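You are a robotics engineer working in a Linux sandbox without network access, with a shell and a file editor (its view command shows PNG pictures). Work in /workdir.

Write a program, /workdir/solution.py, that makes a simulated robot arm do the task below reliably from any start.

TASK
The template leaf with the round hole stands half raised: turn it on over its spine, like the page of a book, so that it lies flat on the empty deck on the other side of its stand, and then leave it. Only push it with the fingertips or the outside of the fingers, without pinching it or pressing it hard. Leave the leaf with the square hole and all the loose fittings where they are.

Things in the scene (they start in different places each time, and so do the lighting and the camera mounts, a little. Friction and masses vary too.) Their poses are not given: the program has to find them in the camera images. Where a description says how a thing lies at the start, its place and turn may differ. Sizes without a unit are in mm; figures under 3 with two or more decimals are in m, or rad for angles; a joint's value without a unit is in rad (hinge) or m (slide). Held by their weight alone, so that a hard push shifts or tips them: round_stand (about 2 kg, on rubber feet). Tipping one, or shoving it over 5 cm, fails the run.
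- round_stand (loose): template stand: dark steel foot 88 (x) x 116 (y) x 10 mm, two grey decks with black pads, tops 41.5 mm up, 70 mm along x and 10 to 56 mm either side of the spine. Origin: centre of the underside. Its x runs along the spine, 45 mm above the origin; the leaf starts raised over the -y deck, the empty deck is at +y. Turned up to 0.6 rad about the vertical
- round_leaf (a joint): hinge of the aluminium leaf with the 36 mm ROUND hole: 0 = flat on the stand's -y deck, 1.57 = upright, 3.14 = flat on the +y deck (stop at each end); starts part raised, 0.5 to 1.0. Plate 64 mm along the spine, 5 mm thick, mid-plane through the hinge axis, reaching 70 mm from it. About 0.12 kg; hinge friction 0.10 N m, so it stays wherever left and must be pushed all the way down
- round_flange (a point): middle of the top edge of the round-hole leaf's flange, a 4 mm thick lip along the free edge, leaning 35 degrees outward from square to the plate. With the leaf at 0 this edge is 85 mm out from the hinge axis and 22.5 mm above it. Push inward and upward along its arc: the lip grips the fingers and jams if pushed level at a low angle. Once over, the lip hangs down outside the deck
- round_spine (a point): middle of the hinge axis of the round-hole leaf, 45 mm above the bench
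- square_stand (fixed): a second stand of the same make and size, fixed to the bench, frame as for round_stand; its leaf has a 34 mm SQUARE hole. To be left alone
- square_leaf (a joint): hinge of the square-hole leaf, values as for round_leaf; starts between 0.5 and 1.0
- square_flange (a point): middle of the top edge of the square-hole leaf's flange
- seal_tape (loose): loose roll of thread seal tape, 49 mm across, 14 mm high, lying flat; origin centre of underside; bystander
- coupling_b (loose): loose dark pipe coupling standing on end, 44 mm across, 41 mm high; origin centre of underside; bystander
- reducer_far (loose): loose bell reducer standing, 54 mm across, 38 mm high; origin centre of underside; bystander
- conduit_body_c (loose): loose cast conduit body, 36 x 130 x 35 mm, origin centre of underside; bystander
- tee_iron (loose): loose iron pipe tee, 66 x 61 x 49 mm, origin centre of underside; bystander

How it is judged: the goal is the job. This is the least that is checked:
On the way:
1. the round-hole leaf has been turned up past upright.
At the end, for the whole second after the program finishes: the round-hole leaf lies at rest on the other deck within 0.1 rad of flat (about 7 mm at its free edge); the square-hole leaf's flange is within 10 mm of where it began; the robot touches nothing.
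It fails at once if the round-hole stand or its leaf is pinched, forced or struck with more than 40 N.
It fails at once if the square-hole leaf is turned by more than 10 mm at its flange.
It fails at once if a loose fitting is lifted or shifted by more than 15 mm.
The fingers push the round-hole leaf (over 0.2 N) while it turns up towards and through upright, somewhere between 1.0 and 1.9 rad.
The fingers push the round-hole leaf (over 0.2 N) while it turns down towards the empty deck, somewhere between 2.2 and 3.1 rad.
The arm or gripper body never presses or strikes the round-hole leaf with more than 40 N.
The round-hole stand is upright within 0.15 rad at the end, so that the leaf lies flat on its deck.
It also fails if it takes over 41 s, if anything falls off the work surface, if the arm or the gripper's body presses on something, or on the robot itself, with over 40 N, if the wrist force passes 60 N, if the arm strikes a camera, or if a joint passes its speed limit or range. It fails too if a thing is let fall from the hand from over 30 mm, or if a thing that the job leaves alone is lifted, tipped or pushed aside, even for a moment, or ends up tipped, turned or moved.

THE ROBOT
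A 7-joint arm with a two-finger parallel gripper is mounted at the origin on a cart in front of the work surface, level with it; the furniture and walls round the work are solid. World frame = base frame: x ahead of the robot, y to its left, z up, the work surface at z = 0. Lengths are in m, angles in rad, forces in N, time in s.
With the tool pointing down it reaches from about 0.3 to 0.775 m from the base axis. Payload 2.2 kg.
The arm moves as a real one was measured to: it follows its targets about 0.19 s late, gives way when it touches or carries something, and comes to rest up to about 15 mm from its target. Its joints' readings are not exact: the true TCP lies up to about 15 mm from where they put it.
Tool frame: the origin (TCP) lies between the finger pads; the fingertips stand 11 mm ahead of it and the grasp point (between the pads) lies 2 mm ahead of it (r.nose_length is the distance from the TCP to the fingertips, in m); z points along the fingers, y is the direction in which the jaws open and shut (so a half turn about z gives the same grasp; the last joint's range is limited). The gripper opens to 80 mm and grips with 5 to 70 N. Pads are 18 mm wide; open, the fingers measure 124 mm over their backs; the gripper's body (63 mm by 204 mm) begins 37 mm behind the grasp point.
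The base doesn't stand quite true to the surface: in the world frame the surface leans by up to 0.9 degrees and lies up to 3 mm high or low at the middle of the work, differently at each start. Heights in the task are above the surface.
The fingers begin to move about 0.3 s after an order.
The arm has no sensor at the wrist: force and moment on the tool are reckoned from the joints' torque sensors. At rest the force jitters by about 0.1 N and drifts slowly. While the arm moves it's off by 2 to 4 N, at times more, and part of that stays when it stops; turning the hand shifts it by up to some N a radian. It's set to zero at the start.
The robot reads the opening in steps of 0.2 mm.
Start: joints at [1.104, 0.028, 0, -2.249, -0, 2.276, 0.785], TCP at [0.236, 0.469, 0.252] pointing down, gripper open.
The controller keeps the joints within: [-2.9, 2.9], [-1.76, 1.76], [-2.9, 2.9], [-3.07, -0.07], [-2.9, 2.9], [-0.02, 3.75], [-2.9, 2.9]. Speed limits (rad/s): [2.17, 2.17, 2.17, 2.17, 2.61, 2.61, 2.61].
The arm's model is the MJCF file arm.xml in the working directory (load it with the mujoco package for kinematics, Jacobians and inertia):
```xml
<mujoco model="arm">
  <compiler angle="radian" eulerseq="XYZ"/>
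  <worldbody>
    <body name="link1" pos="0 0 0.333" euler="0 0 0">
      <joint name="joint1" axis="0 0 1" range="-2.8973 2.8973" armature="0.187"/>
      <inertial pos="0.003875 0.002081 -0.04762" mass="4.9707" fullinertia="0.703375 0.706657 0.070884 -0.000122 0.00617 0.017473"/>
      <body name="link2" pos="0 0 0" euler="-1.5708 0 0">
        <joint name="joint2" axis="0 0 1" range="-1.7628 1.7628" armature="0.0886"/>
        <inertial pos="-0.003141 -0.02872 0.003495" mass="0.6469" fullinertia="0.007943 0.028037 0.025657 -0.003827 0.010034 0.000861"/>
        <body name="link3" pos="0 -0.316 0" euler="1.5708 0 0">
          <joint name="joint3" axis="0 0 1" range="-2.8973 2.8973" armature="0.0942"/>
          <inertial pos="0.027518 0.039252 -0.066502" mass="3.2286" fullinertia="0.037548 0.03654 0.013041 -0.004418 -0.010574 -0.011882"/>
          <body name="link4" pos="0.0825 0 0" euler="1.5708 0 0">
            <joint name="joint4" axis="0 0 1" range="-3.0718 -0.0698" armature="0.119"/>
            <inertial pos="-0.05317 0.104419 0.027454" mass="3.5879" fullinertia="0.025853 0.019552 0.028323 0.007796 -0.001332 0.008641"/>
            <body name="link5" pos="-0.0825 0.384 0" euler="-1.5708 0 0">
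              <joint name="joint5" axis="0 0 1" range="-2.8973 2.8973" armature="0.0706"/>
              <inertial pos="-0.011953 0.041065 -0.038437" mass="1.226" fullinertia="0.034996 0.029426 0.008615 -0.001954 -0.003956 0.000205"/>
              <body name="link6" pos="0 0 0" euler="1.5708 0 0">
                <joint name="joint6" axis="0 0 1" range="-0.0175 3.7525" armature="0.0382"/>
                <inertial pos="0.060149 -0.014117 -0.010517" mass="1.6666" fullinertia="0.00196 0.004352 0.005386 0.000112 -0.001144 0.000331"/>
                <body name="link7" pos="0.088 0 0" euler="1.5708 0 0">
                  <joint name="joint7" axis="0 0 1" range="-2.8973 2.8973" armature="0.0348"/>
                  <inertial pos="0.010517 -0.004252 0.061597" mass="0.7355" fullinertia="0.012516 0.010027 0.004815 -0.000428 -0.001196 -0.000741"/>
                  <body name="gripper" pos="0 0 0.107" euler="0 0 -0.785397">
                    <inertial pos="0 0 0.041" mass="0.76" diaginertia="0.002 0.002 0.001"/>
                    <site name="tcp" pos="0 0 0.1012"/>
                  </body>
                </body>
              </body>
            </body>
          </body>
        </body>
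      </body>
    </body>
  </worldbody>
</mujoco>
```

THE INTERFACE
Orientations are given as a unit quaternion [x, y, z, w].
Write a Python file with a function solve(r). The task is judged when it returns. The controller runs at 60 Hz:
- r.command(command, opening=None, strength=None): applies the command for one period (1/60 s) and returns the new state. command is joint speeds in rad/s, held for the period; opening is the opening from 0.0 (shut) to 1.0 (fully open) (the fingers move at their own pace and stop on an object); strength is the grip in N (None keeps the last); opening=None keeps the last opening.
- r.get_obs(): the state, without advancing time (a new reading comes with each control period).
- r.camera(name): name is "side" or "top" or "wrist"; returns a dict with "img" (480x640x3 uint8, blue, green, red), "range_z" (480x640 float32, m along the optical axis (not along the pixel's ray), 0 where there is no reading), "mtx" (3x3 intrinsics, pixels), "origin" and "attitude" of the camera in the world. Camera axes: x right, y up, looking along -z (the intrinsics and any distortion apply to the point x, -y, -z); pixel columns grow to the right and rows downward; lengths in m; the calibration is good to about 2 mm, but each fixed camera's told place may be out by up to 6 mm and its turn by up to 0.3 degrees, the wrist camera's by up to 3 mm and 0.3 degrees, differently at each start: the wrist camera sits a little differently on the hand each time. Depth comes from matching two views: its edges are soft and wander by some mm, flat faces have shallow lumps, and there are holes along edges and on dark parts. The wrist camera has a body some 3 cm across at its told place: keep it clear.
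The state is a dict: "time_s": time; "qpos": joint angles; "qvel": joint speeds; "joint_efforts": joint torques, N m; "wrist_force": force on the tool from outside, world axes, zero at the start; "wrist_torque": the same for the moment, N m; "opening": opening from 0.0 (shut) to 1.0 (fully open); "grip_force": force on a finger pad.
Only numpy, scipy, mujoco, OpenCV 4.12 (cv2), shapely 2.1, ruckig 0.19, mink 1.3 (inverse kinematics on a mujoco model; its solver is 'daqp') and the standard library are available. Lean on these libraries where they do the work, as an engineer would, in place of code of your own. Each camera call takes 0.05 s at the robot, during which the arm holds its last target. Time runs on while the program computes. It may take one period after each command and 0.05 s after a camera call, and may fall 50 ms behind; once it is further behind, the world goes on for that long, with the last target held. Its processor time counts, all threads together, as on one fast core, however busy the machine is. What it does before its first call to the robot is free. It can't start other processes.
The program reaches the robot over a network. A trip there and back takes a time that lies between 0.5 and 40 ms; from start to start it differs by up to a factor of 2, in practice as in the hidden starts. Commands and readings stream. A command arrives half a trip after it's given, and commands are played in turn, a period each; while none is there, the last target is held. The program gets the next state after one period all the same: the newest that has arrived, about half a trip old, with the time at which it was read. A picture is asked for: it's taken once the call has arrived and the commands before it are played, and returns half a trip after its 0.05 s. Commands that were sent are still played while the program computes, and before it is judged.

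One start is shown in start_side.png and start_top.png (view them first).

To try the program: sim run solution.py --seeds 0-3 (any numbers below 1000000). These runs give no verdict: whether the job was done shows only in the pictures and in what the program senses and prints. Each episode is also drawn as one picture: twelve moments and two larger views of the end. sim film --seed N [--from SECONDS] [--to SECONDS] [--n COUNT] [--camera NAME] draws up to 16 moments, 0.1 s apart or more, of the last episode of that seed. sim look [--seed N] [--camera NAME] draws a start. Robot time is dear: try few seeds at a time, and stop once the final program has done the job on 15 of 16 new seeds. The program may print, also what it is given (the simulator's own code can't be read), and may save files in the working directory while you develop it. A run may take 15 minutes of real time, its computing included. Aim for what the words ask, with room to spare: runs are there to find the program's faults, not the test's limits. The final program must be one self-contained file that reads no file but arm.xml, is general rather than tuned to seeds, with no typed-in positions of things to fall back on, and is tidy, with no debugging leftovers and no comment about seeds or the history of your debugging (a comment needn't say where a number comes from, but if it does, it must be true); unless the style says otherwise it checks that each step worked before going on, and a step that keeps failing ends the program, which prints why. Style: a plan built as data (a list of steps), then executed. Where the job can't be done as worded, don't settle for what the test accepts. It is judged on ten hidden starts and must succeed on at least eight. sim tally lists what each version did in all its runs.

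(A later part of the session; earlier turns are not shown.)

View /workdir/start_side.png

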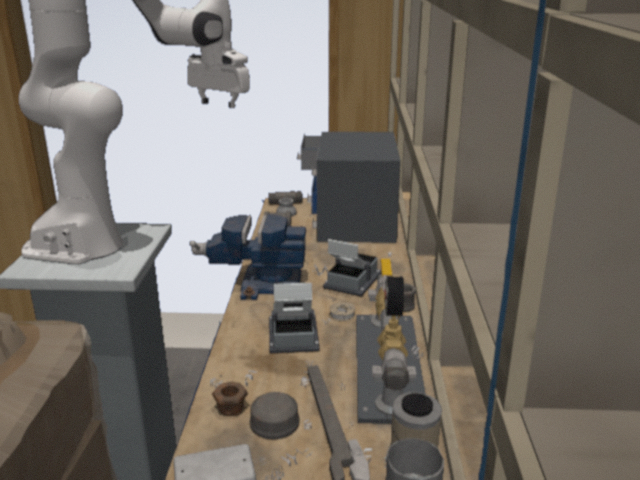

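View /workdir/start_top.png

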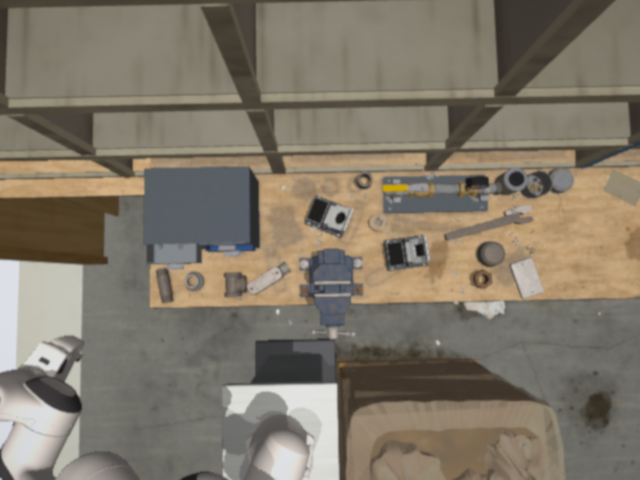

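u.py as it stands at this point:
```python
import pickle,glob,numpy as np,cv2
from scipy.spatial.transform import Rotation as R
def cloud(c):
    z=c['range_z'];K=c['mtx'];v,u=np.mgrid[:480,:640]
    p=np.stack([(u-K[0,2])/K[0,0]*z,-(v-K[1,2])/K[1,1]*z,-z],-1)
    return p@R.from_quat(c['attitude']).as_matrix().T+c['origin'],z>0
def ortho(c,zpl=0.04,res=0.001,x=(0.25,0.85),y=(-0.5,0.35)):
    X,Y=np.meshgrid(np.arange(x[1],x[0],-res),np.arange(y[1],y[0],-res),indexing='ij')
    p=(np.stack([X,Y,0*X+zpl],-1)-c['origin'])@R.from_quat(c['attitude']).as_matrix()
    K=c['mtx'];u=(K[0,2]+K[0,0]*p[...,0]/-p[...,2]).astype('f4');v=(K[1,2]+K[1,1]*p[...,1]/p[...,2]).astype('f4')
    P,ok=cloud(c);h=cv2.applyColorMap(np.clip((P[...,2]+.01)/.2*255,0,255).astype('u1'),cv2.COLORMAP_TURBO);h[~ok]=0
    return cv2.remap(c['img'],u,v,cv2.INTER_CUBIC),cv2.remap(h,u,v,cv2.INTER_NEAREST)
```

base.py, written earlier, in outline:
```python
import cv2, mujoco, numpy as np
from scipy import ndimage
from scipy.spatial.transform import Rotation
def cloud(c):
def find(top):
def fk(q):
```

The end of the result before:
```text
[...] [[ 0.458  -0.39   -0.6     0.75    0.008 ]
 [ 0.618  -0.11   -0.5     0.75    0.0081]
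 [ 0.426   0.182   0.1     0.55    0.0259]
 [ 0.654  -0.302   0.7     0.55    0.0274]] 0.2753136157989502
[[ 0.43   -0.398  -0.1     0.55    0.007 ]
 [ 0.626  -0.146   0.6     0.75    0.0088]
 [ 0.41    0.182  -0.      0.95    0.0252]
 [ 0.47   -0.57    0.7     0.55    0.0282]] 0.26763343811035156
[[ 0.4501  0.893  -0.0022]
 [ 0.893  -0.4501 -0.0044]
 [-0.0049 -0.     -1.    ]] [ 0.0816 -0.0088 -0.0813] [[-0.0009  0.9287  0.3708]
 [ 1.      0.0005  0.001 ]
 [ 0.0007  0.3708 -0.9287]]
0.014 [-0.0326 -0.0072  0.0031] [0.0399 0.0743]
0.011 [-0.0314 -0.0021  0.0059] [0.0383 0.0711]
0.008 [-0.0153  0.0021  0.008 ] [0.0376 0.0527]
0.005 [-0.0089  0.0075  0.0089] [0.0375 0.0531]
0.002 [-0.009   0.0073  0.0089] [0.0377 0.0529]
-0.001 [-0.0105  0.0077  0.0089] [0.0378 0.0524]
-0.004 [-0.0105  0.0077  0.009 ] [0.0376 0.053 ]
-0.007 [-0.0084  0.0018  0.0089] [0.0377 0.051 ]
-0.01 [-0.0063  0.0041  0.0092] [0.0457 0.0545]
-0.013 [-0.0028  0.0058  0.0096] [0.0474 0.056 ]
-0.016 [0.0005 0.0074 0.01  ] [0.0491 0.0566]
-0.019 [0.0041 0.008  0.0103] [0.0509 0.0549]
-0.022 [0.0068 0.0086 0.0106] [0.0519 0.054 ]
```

```bash
cd /workdir; cat base.py > look.py; cat >> look.py <<'E'
import pickle,time
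def solve(r):
    D={'top':r.camera('top'),'side':r.camera('side'),'w':[],'log':[]}
    S=find(D['top'])[:2];S=S[np.argsort(-S[:,1])];D['S']=S
    qt=r.get_obs()['qpos'].copy()
    def go(q,T):
        nonlocal qt
        q0=qt.copy();n=int(T*60)
        for i in range(1,n+1):
            s=i/n;s=s**3*(10-15*s+6*s*s);qn=q0+(q-q0)*s
            o=r.command((qn-qt)*60,opening=0.,strength=10);qt=qn;D['log'].append((o['time_s'],*qt,*o['qpos'],*o['wrist_force']))
    def pose(s,dist,psi,lean):
        R=Rotation.from_euler('y',-lean).as_matrix()@Rotation.from_euler('z',psi).as_matrix()@np.diag([1,-1,-1.])
        return np.array([s[0],s[1]-.02,.07])-R[:,2]*dist,R
    def snap():
        go(qt.copy(),.6);D['w'].append((r.camera('wrist'),r.get_obs()))
    home=np.array([-.2,.1,0,-2.,0,2.1,-1.])
    go(ik(*pose(S[0],.28,1.57,.35),home),2.5)
    go(ik(*pose(S[0],.14,1.57,.35),home),1.2);snap()
    go(ik(*pose(S[1],.16,1.57,.35),home),2);snap()
    go(ik(*pose(S[1],.14,0,0),home),1.8);snap()
    pickle.dump(D,open('data/l_%.3f_%.3f.pkl'%tuple(S[0,:2]),'wb'));print(S)
E
sim run look.py --seeds 4-7; ls data pics
```

```text
seed 4: ran (11.12 s, 0.26 s of it while the program computed)
  peaks (forces smoothed over 0.04 s; joint_speed as a share of its limit): {'wrist_N': 1.11, 'joint_speed': 0.76}
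  printed:
    [[ 0.634      -0.094      -0.4         0.75        0.00855638]
     [ 0.45       -0.454      -0.2         0.55        0.00873845]]
seed 5: ran (11.09 s, 0.23 s of it while the program computed)
  peaks (forces smoothed over 0.04 s; joint_speed as a share of its limit): {'wrist_N': 1.24, 'joint_speed': 0.75}
  printed:
    [[ 0.594      -0.162      -0.2         0.75        0.00851102]
     [ 0.506      -0.338      -0.6         0.95        0.00987958]]
seed 6: ran (11.11 s, 0.25 s of it while the program computed)
  peaks (forces smoothed over 0.04 s; joint_speed as a share of its limit): {'wrist_N': 1.29, 'joint_speed': 0.77}
  printed:
    [[ 0.594     -0.202      0.2        0.75       0.011337 ]
     [ 0.478     -0.366     -0.6        0.55       0.0091373]]
seed 7: ran (11.11 s, 0.25 s of it while the program computed)
  peaks (forces smoothed over 0.04 s; joint_speed as a share of its limit): {'wrist_N': 1.01, 'joint_speed': 0.79}
  printed:
    [[ 0.602      -0.058       0.3         0.95        0.00699215]
     [ 0.434      -0.338      -0.2         0.95        0.010604  ]]
seed 4 drawn, picture: /workdir/pics/film_8_4.png
seed 5 drawn, picture: /workdir/pics/film_8_5.png
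seed 6 drawn, picture: /workdir/pics/film_8_6.png
seed 7 drawn, picture: /workdir/pics/film_8_7.png
4 run
data:
g0_3178.pkl
g1_3278.pkl
g2_3360.pkl
g3_3368.pkl
l_0.594_-0.162.pkl
l_0.594_-0.202.pkl
l_0.602_-0.058.pkl
l_0.634_-0.094.pkl

pics:
film_8_4.png
film_8_5.png
film_8_6.png
film_8_7.png
```

```bash
cd /workdir; python -c "
from u import *
import base
np.set_printoptions(precision=4,suppress=True,linewidth=150)
rows=[]
for f in sorted(glob.glob('data/l_*')):
    D=pickle.load(open(f,'rb'));rows.append(np.hstack([w['img'] for w,o in D['w']]))
    L=np.array(D['log'])
    for w,o in D['w']:
        p,Rm=base.fk(o['qpos']);i=np.searchsorted(L[:,0],o['time_s'])-1
        print(Rm.T@(w['origin']-p),'err',L[i,8:15]-L[i,1:8],p-base.fk(L[i,1:8])[0],L[i,15:])
cv2.imwrite('a.png',np.vstack(rows))
r2=[]
for w,o in D['w']:
    P,ok=cloud(w);h=cv2.applyColorMap(np.clip((P[...,2]+.01)/.15*255,0,255).astype('u1'),cv2.COLORMAP_TURBO);h[~ok]=0;r2.append(h)
cv2.imwrite('b.png',np.hstack(r2))
"
```

View /workdir/a.png

View /workdir/b.png

View /workdir/pics/film_8_4.png

```text
[ 0.0816 -0.0088 -0.0813] err [ 0.009  -0.0057 -0.0113 -0.009  -0.0274 -0.0125  0.03  ] [-0.0048  0.0014 -0.0024] [-1.0807 -1.7506  0.7018]
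[ 0.0816 -0.0088 -0.0813] err [ 0.0044  0.0127  0.0059 -0.0083 -0.0238  0.0332  0.0315] [ 0.0011  0.0011 -0.0073] [ 0.7239 -2.0474 -0.6217]
[ 0.0816 -0.0088 -0.0813] err [-0.0128 -0.0131  0.0183 -0.0266  0.0171  0.0346 -0.0187] [-0.      0.0033 -0.0027] [ 2.9954 -0.6968  2.1991]
[ 0.0816 -0.0088 -0.0813] err [ 0.0192 -0.0059 -0.0186 -0.0099 -0.0262 -0.0111  0.031 ] [-0.0043  0.0031 -0.0023] [-1.8144 -0.5326 -0.3059]
[ 0.0816 -0.0088 -0.0813] err [ 0.0046  0.0126  0.0062 -0.0076 -0.0236  0.0325  0.0312] [ 0.0013  0.0009 -0.0071] [-1.1617  1.0616 -0.7569]
[ 0.0816 -0.0088 -0.0813] err [-0.0131 -0.0129  0.0182 -0.0267  0.0174  0.0345 -0.0186] [ 0.0001  0.0035 -0.0026] [ 1.543  -4.5506 -0.2225]
[ 0.0816 -0.0088 -0.0813] err [ 0.0087 -0.0051 -0.0119 -0.0081 -0.0276 -0.0124  0.0304] [-0.0048 -0.0001 -0.0024] [-1.4654  0.293   0.3229]
[ 0.0816 -0.0088 -0.0813] err [ 0.003   0.0237  0.0061  0.0088 -0.0225  0.0237  0.0321] [ 0.004  -0.0029 -0.0053] [1.1525 1.1166 1.399 ]
[ 0.0816 -0.0088 -0.0813] err [ 0.002  -0.0098 -0.0024 -0.0247  0.0196  0.033  -0.021 ] [-0.0014  0.0019 -0.0021] [-2.1758 -0.9993  0.3014]
[ 0.0816 -0.0088 -0.0813] err [ 0.011  -0.0057 -0.0129 -0.0092 -0.0269 -0.0117  0.0306] [-0.005   0.0006 -0.0024] [ 1.6162 -0.7007 -0.1873]
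[ 0.0816 -0.0088 -0.0813] err [ 0.0021 -0.0136  0.0062 -0.0265 -0.0248  0.0287  0.0285] [-0.0025  0.0041 -0.0014] [ 4.3855 -0.4967  0.261 ]
[ 0.0816 -0.0088 -0.0814] err [-0.0111 -0.0152  0.0177 -0.0298  0.0166  0.035  -0.0183] [ 0.0007  0.0038 -0.0025] [0.962  3.3188 1.3639]
```

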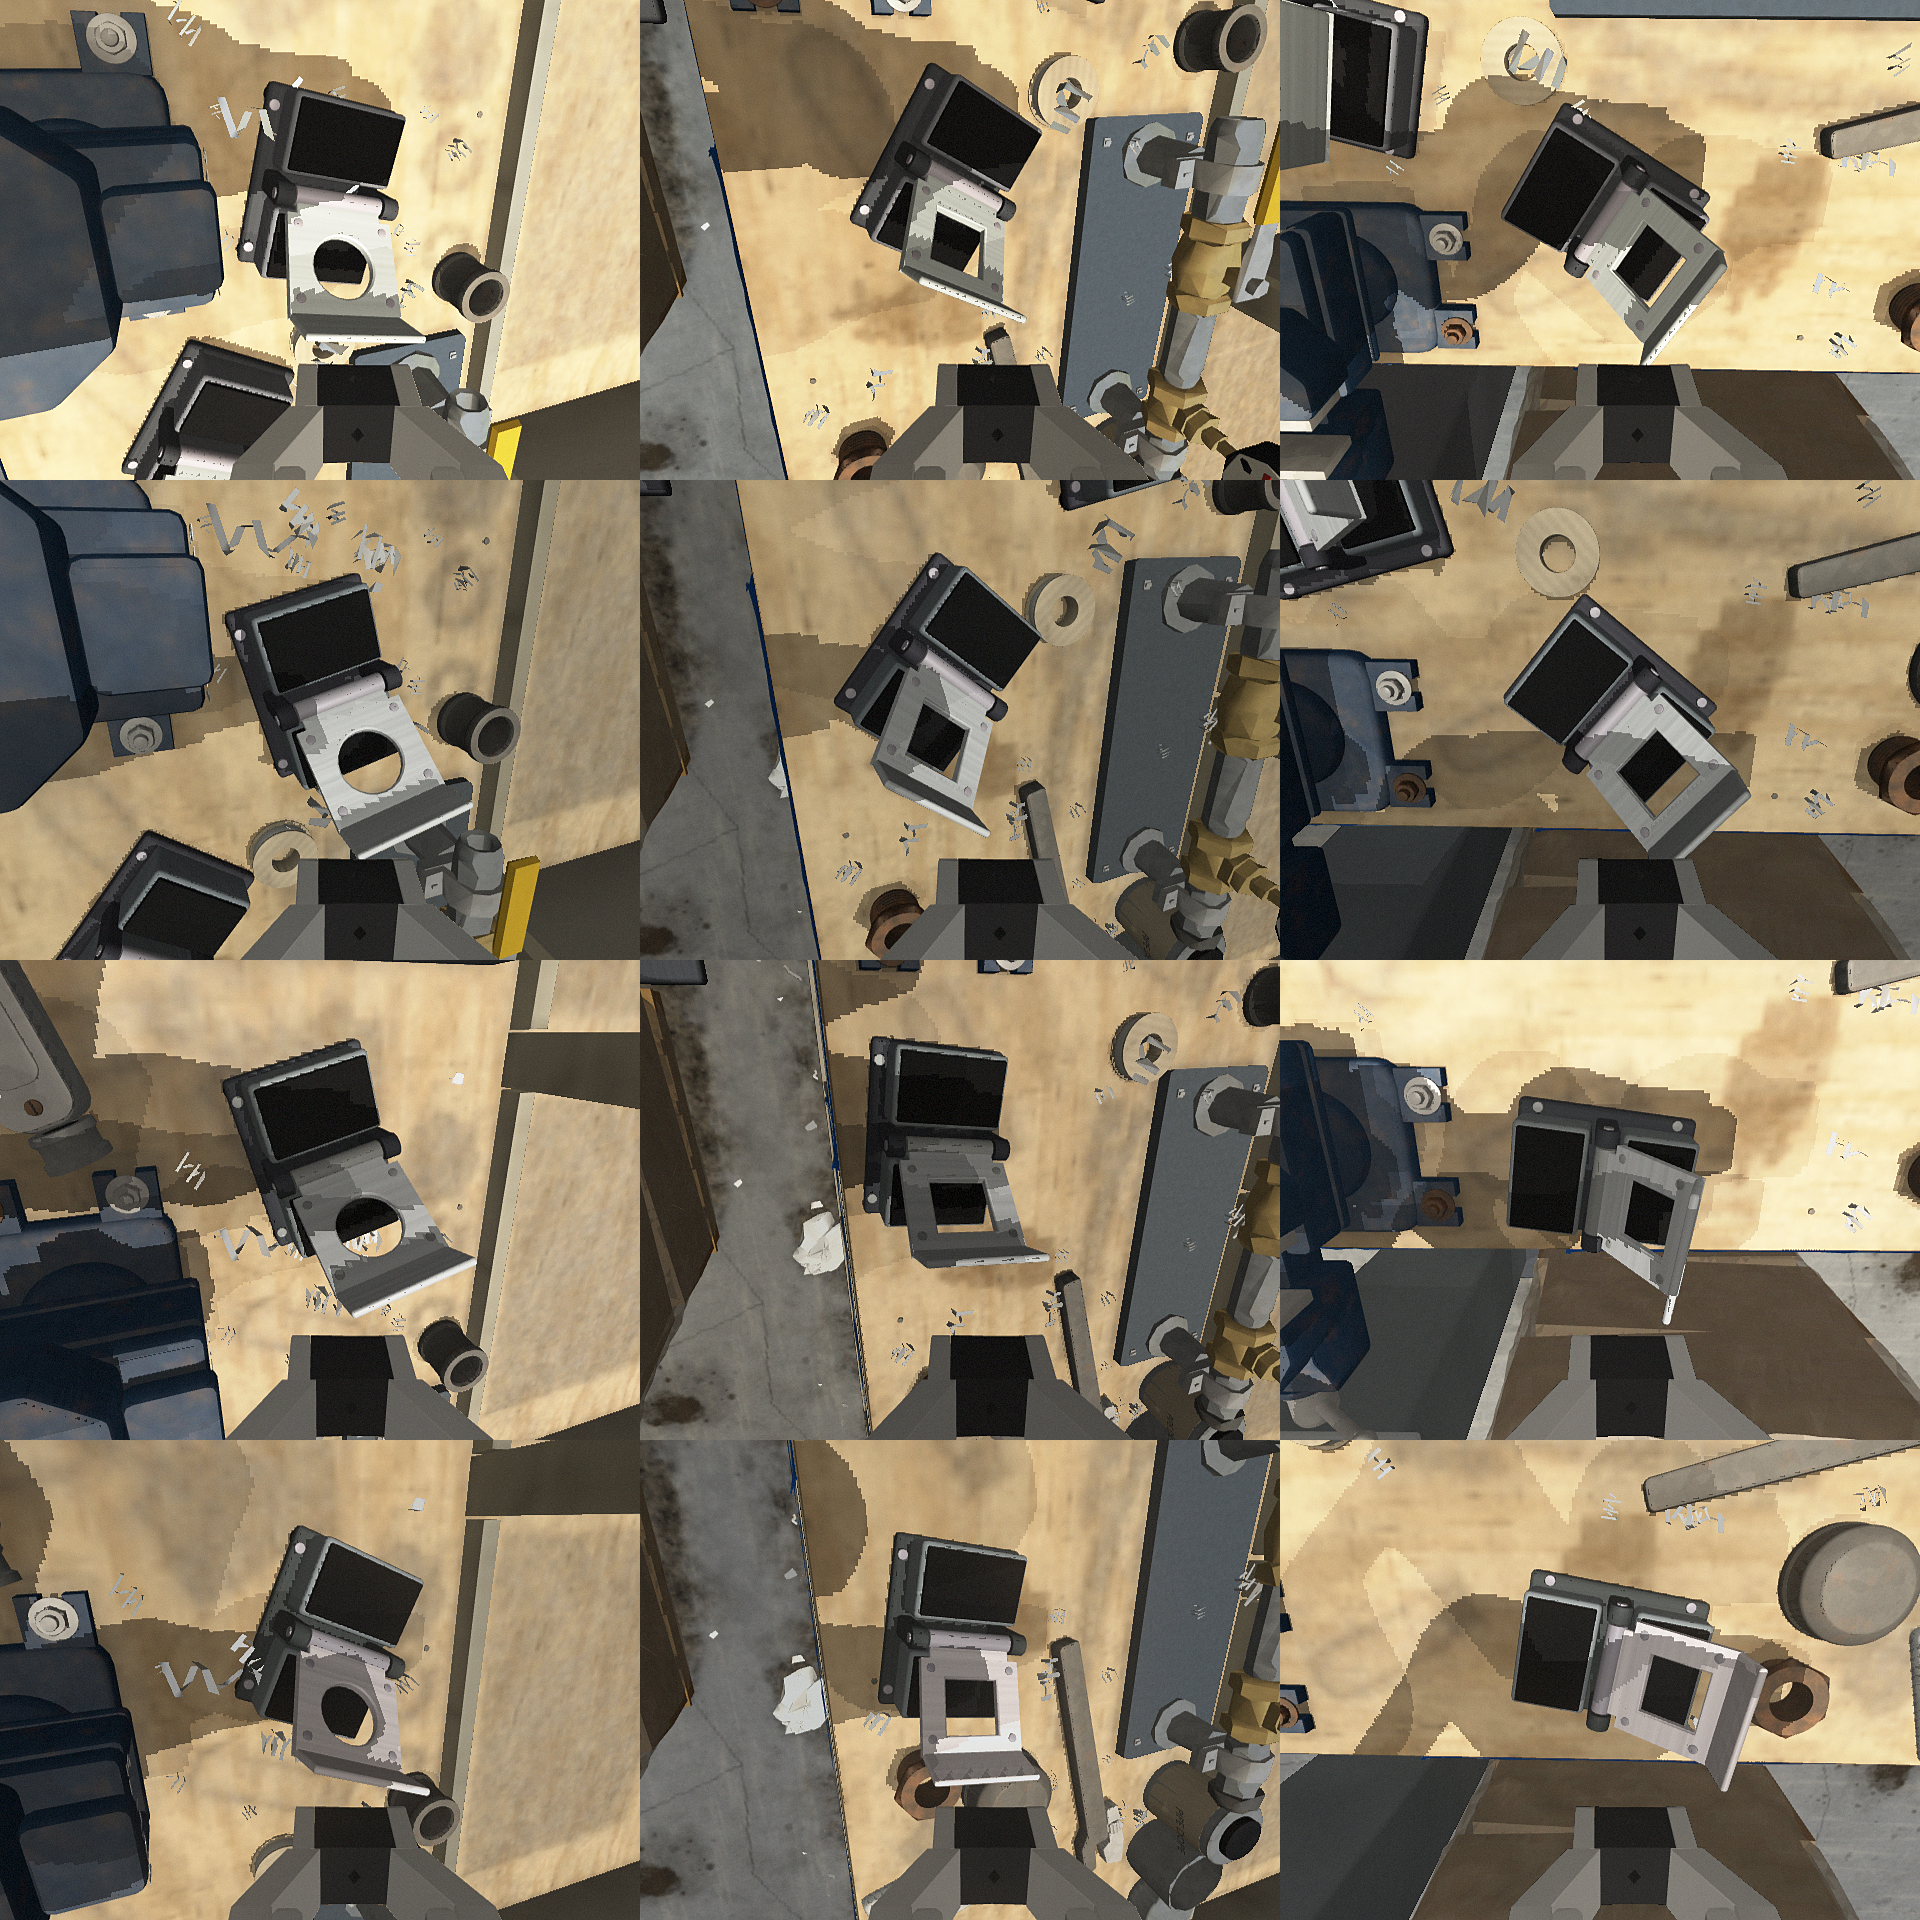

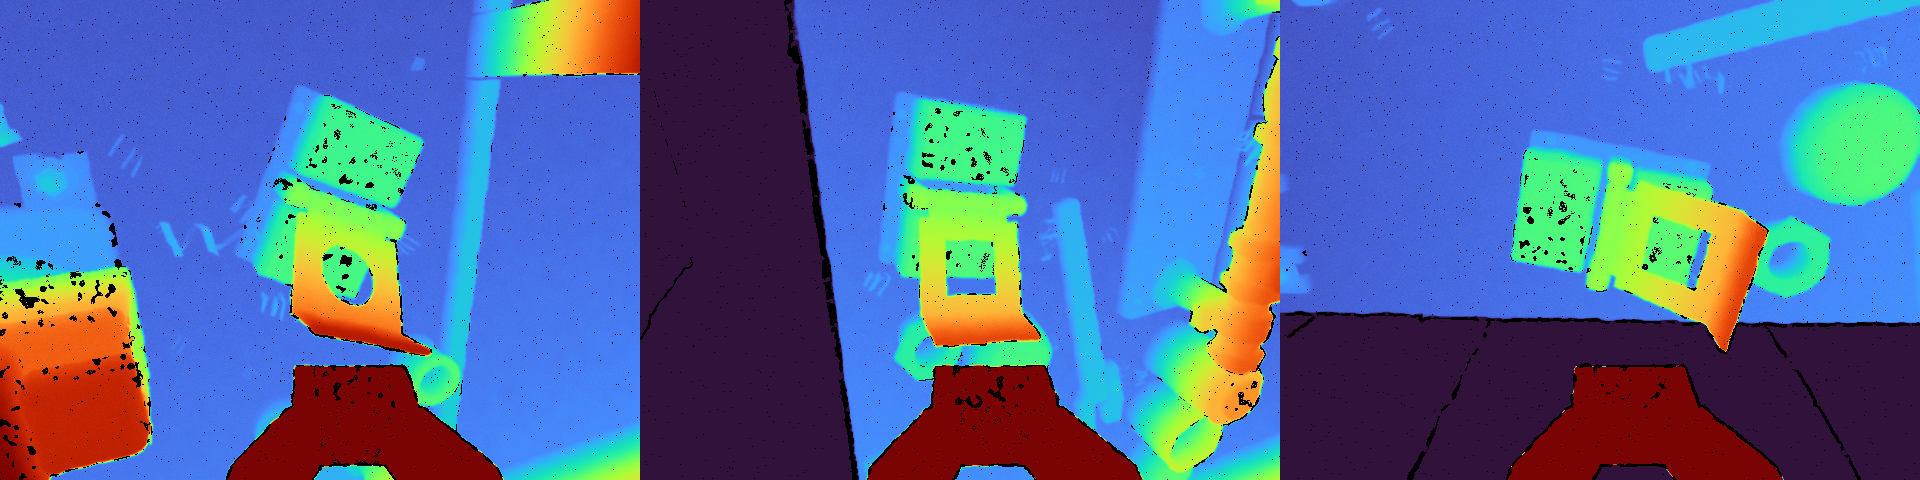

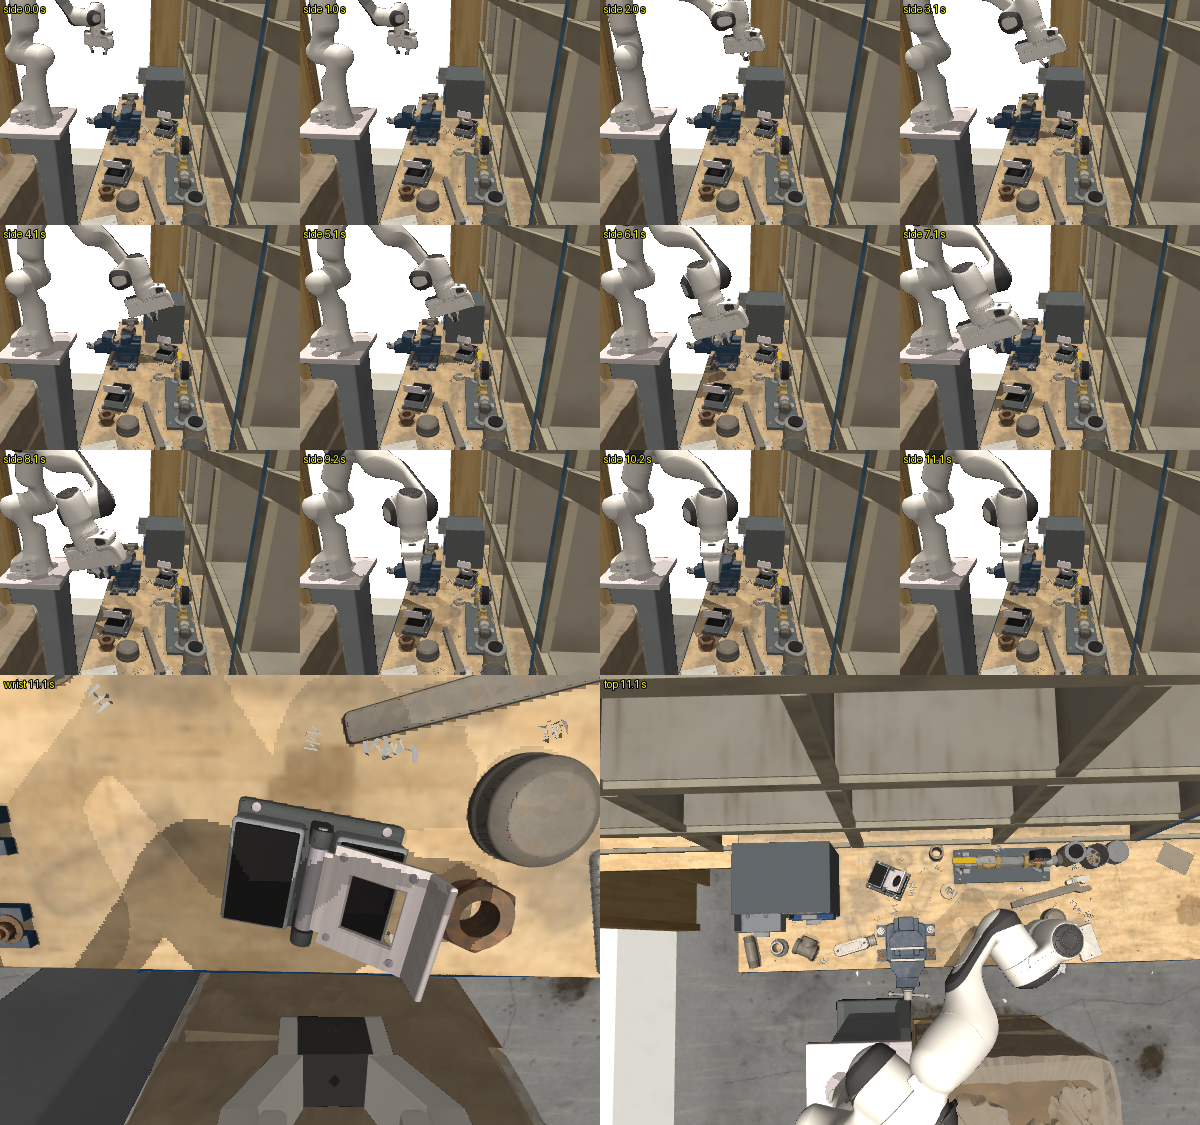

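```bash
cd /workdir; cat > fit.py <<'E'
from base import *
from scipy.optimize import least_squares
import glob,pickle,time
np.set_printoptions(precision=4,suppress=True,linewidth=150)
def plane(P):
    A=np.c_[P[:,:2],np.ones(len(P))];c=np.array([0,0,np.percentile(P[:,2],30)])
    for tol in (.012,.006,.003,.002):
        m=abs(A@c-P[:,2])<tol;c=np.linalg.lstsq(A[m],P[m,2])[0]
    return c
def box(p,c,h):
    d=abs(p-c)-h;return np.linalg.norm(np.maximum(d,0),axis=-1)+np.minimum(d.max(-1),0)
def toleaf(p,th):
    y,z=p[...,1],p[...,2]-.045
    return np.stack([p[...,0],-y*np.cos(th)+z*np.sin(th),y*np.sin(th)+z*np.cos(th)],-1)
def sdf(p,th):
    l=toleaf(p,th);a=np.radians(35);d,n=l[:,1]-.07,l[:,2]
    f=np.c_[l[:,0],d*np.sin(a)+n*np.cos(a),d*np.cos(a)-n*np.sin(a)]
    return np.min([box(l,[0,.035,0],[.032,.035,.0025]),box(f,[0,.0135,0],[.032,.0135,.002]),box(abs(p),[0,.033,.02],[.035,.023,.0215])],0)
def fit(w,s):
    P=cloud(w)[::7];r=np.hypot(*(P[:,:2]-s[:2]).T)
    c=plane(P[(r<.16)&(abs(P[:,2])<.035)]);T=Rotation.from_rotvec([c[1],-c[0],0]).as_matrix()
    v=np.array([s[0],s[1],c@[s[0],s[1],1],s[2],s[3]]);z0=v[2]
    loc=lambda P,v:(P-v[:3])@T@Rotation.from_euler('z',v[3]).as_matrix()
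    P=P[r<.12]
    for tol in (.02,.008,.004):
        p=loc(P,v);Q=P[(abs(sdf(p,v[4]))<tol)&(p[:,2]>.03)&(abs(p[:,1])>.01)]
        v=least_squares(lambda v:sdf(loc(Q,v),v[4]),v,loss='cauchy',f_scale=tol/4,x_scale=[1,1,1,20,20],max_nfev=15).x
    res=sdf(loc(Q,v),v[4]);p=loc(P,v)
    return v,c,v[2]-z0,res.std(),len(Q),toleaf(loc(cloud(w),v),v[4])
if __name__=='__main__':
  ims=[]
  for f in sorted(glob.glob('data/l_*')):
    D=pickle.load(open(f,'rb'));row=[]
    for (w,o),s in zip(D['w'],D['S'][[0,1,1]]):
        t=time.time();v,c,dz,sd,n,l=fit(w,s);print(s[:4],v,c[:2],'%.4f %.4f'%(dz,sd),n,'%.2f'%(time.time()-t))
        im=np.zeros((440,400,3),'u1');m=(abs(l[:,0])<.05)&(l[:,1]>-.01)&(l[:,1]<.1)&(abs(l[:,2])<.003)
        im[((l[m,1]+.01)*4000).astype(int),((l[m,0]+.05)*4000).astype(int)]=255
        cv2.rectangle(im,(72,40),(328,320),(0,0,255));cv2.circle(im,(200,200),72,(0,255,0))
        i2=np.zeros((440,300,3),'u1');m=(abs(l[:,0])<.03)&(l[:,1]>-.01)&(l[:,1]<.1)&(abs(l[:,2])<.037)
        i2[((l[m,1]+.01)*4000).astype(int),((l[m,2]+.0375)*4000).astype(int)]=255;cv2.polylines(i2,[np.array([[150,40],[150,320],[240,380]])],False,(0,0,255))
        row+=[im,i2]
    ims.append(np.hstack(row))
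  cv2.imwrite('a.png',np.vstack(ims))
  L=np.array(D['log']);t=L[:,0]
  for j in range(7):
    v=np.gradient(L[:,8+j],t+1e-9*np.arange(len(t)));v=ndimage.median_filter(v,9);e=L[:,1+j]-L[:,8+j];m=abs(v)>.03
    A=np.c_[v,np.sign(v),0*v+1][m];c=np.linalg.lstsq(A,e[m])[0];print(j,c,(A@c-e[m]).std())
E
python fit.py
```

View /workdir/a.png

```text
[ 0.594 -0.162 -0.2    0.75 ] [ 0.5984 -0.1658  0.0045 -0.2403  0.7564] [ 0.0104 -0.0057] 0.0007 0.0011 3067 0.20
[ 0.506 -0.338 -0.6    0.95 ] [ 0.5062 -0.3459  0.0008 -0.555   0.8331] [ 0.0023 -0.0086] -0.0001 0.0009 2425 0.16
[ 0.506 -0.338 -0.6    0.95 ] [ 0.5069 -0.3489  0.0014 -0.5485  0.8332] [ 0.0023 -0.0095] -0.0002 0.0009 2756 0.19
[ 0.594 -0.202  0.2    0.75 ] [ 0.5945 -0.2116  0.0111  0.2489  0.7312] [-0.0039 -0.0199] 0.0008 0.0011 3147 0.24
[ 0.478 -0.366 -0.6    0.55 ] [ 0.4703 -0.3794  0.0103 -0.6857  0.6637] [-0.0118 -0.0218] 0.0001 0.0009 2813 0.20
[ 0.478 -0.366 -0.6    0.55 ] [ 0.4705 -0.3801  0.0112 -0.6766  0.6651] [-0.0113 -0.0176] 0.0001 0.0009 3070 0.23
[ 0.602 -0.058  0.3    0.95 ] [ 0.6039 -0.0691  0.0093  0.2538  0.8865] [ 0.0214 -0.0073] 0.0002 0.0008 3167 0.17
[ 0.434 -0.338 -0.2    0.95 ] [ 0.4276 -0.3497  0.003  -0.1369  0.914 ] [ 0.0093 -0.0117] 0.0000 0.0009 2597 0.16
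[ 0.434 -0.338 -0.2    0.95 ] [ 0.4279 -0.3483  0.004  -0.1268  0.8954] [ 0.0066 -0.0086] -0.0001 0.0009 2484 0.16
[ 0.634 -0.094 -0.4    0.75 ] [ 0.644  -0.1058  0.0081 -0.4202  0.8199] [ 0.0028 -0.0233] 0.0006 0.0010 2855 0.19
[ 0.45  -0.454 -0.2    0.55 ] [ 0.4493 -0.4666  0.0089 -0.1842  0.4928] [-0.0153 -0.0294] -0.0001 0.0009 2795 0.17
[ 0.45  -0.454 -0.2    0.55 ] [ 0.4496 -0.4671  0.0104 -0.1777  0.4913] [-0.0132 -0.0255] -0.0001 0.0009 3280 0.19
0 [0.1731 0.0116 0.0038] 0.013453031111494023
1 [ 0.1895  0.0235 -0.0059] 0.01335583897447771
2 [0.2094 0.0087 0.0014] 0.010935134830080979
3 [ 0.2533  0.0192 -0.    ] 0.01069461134847434
4 [0.1668 0.021  0.0039] 0.005019574605535445
5 [ 0.1623  0.0266 -0.0074] 0.009405910792606493
6 [0.1823 0.0285 0.0009] 0.02332277076949451
```

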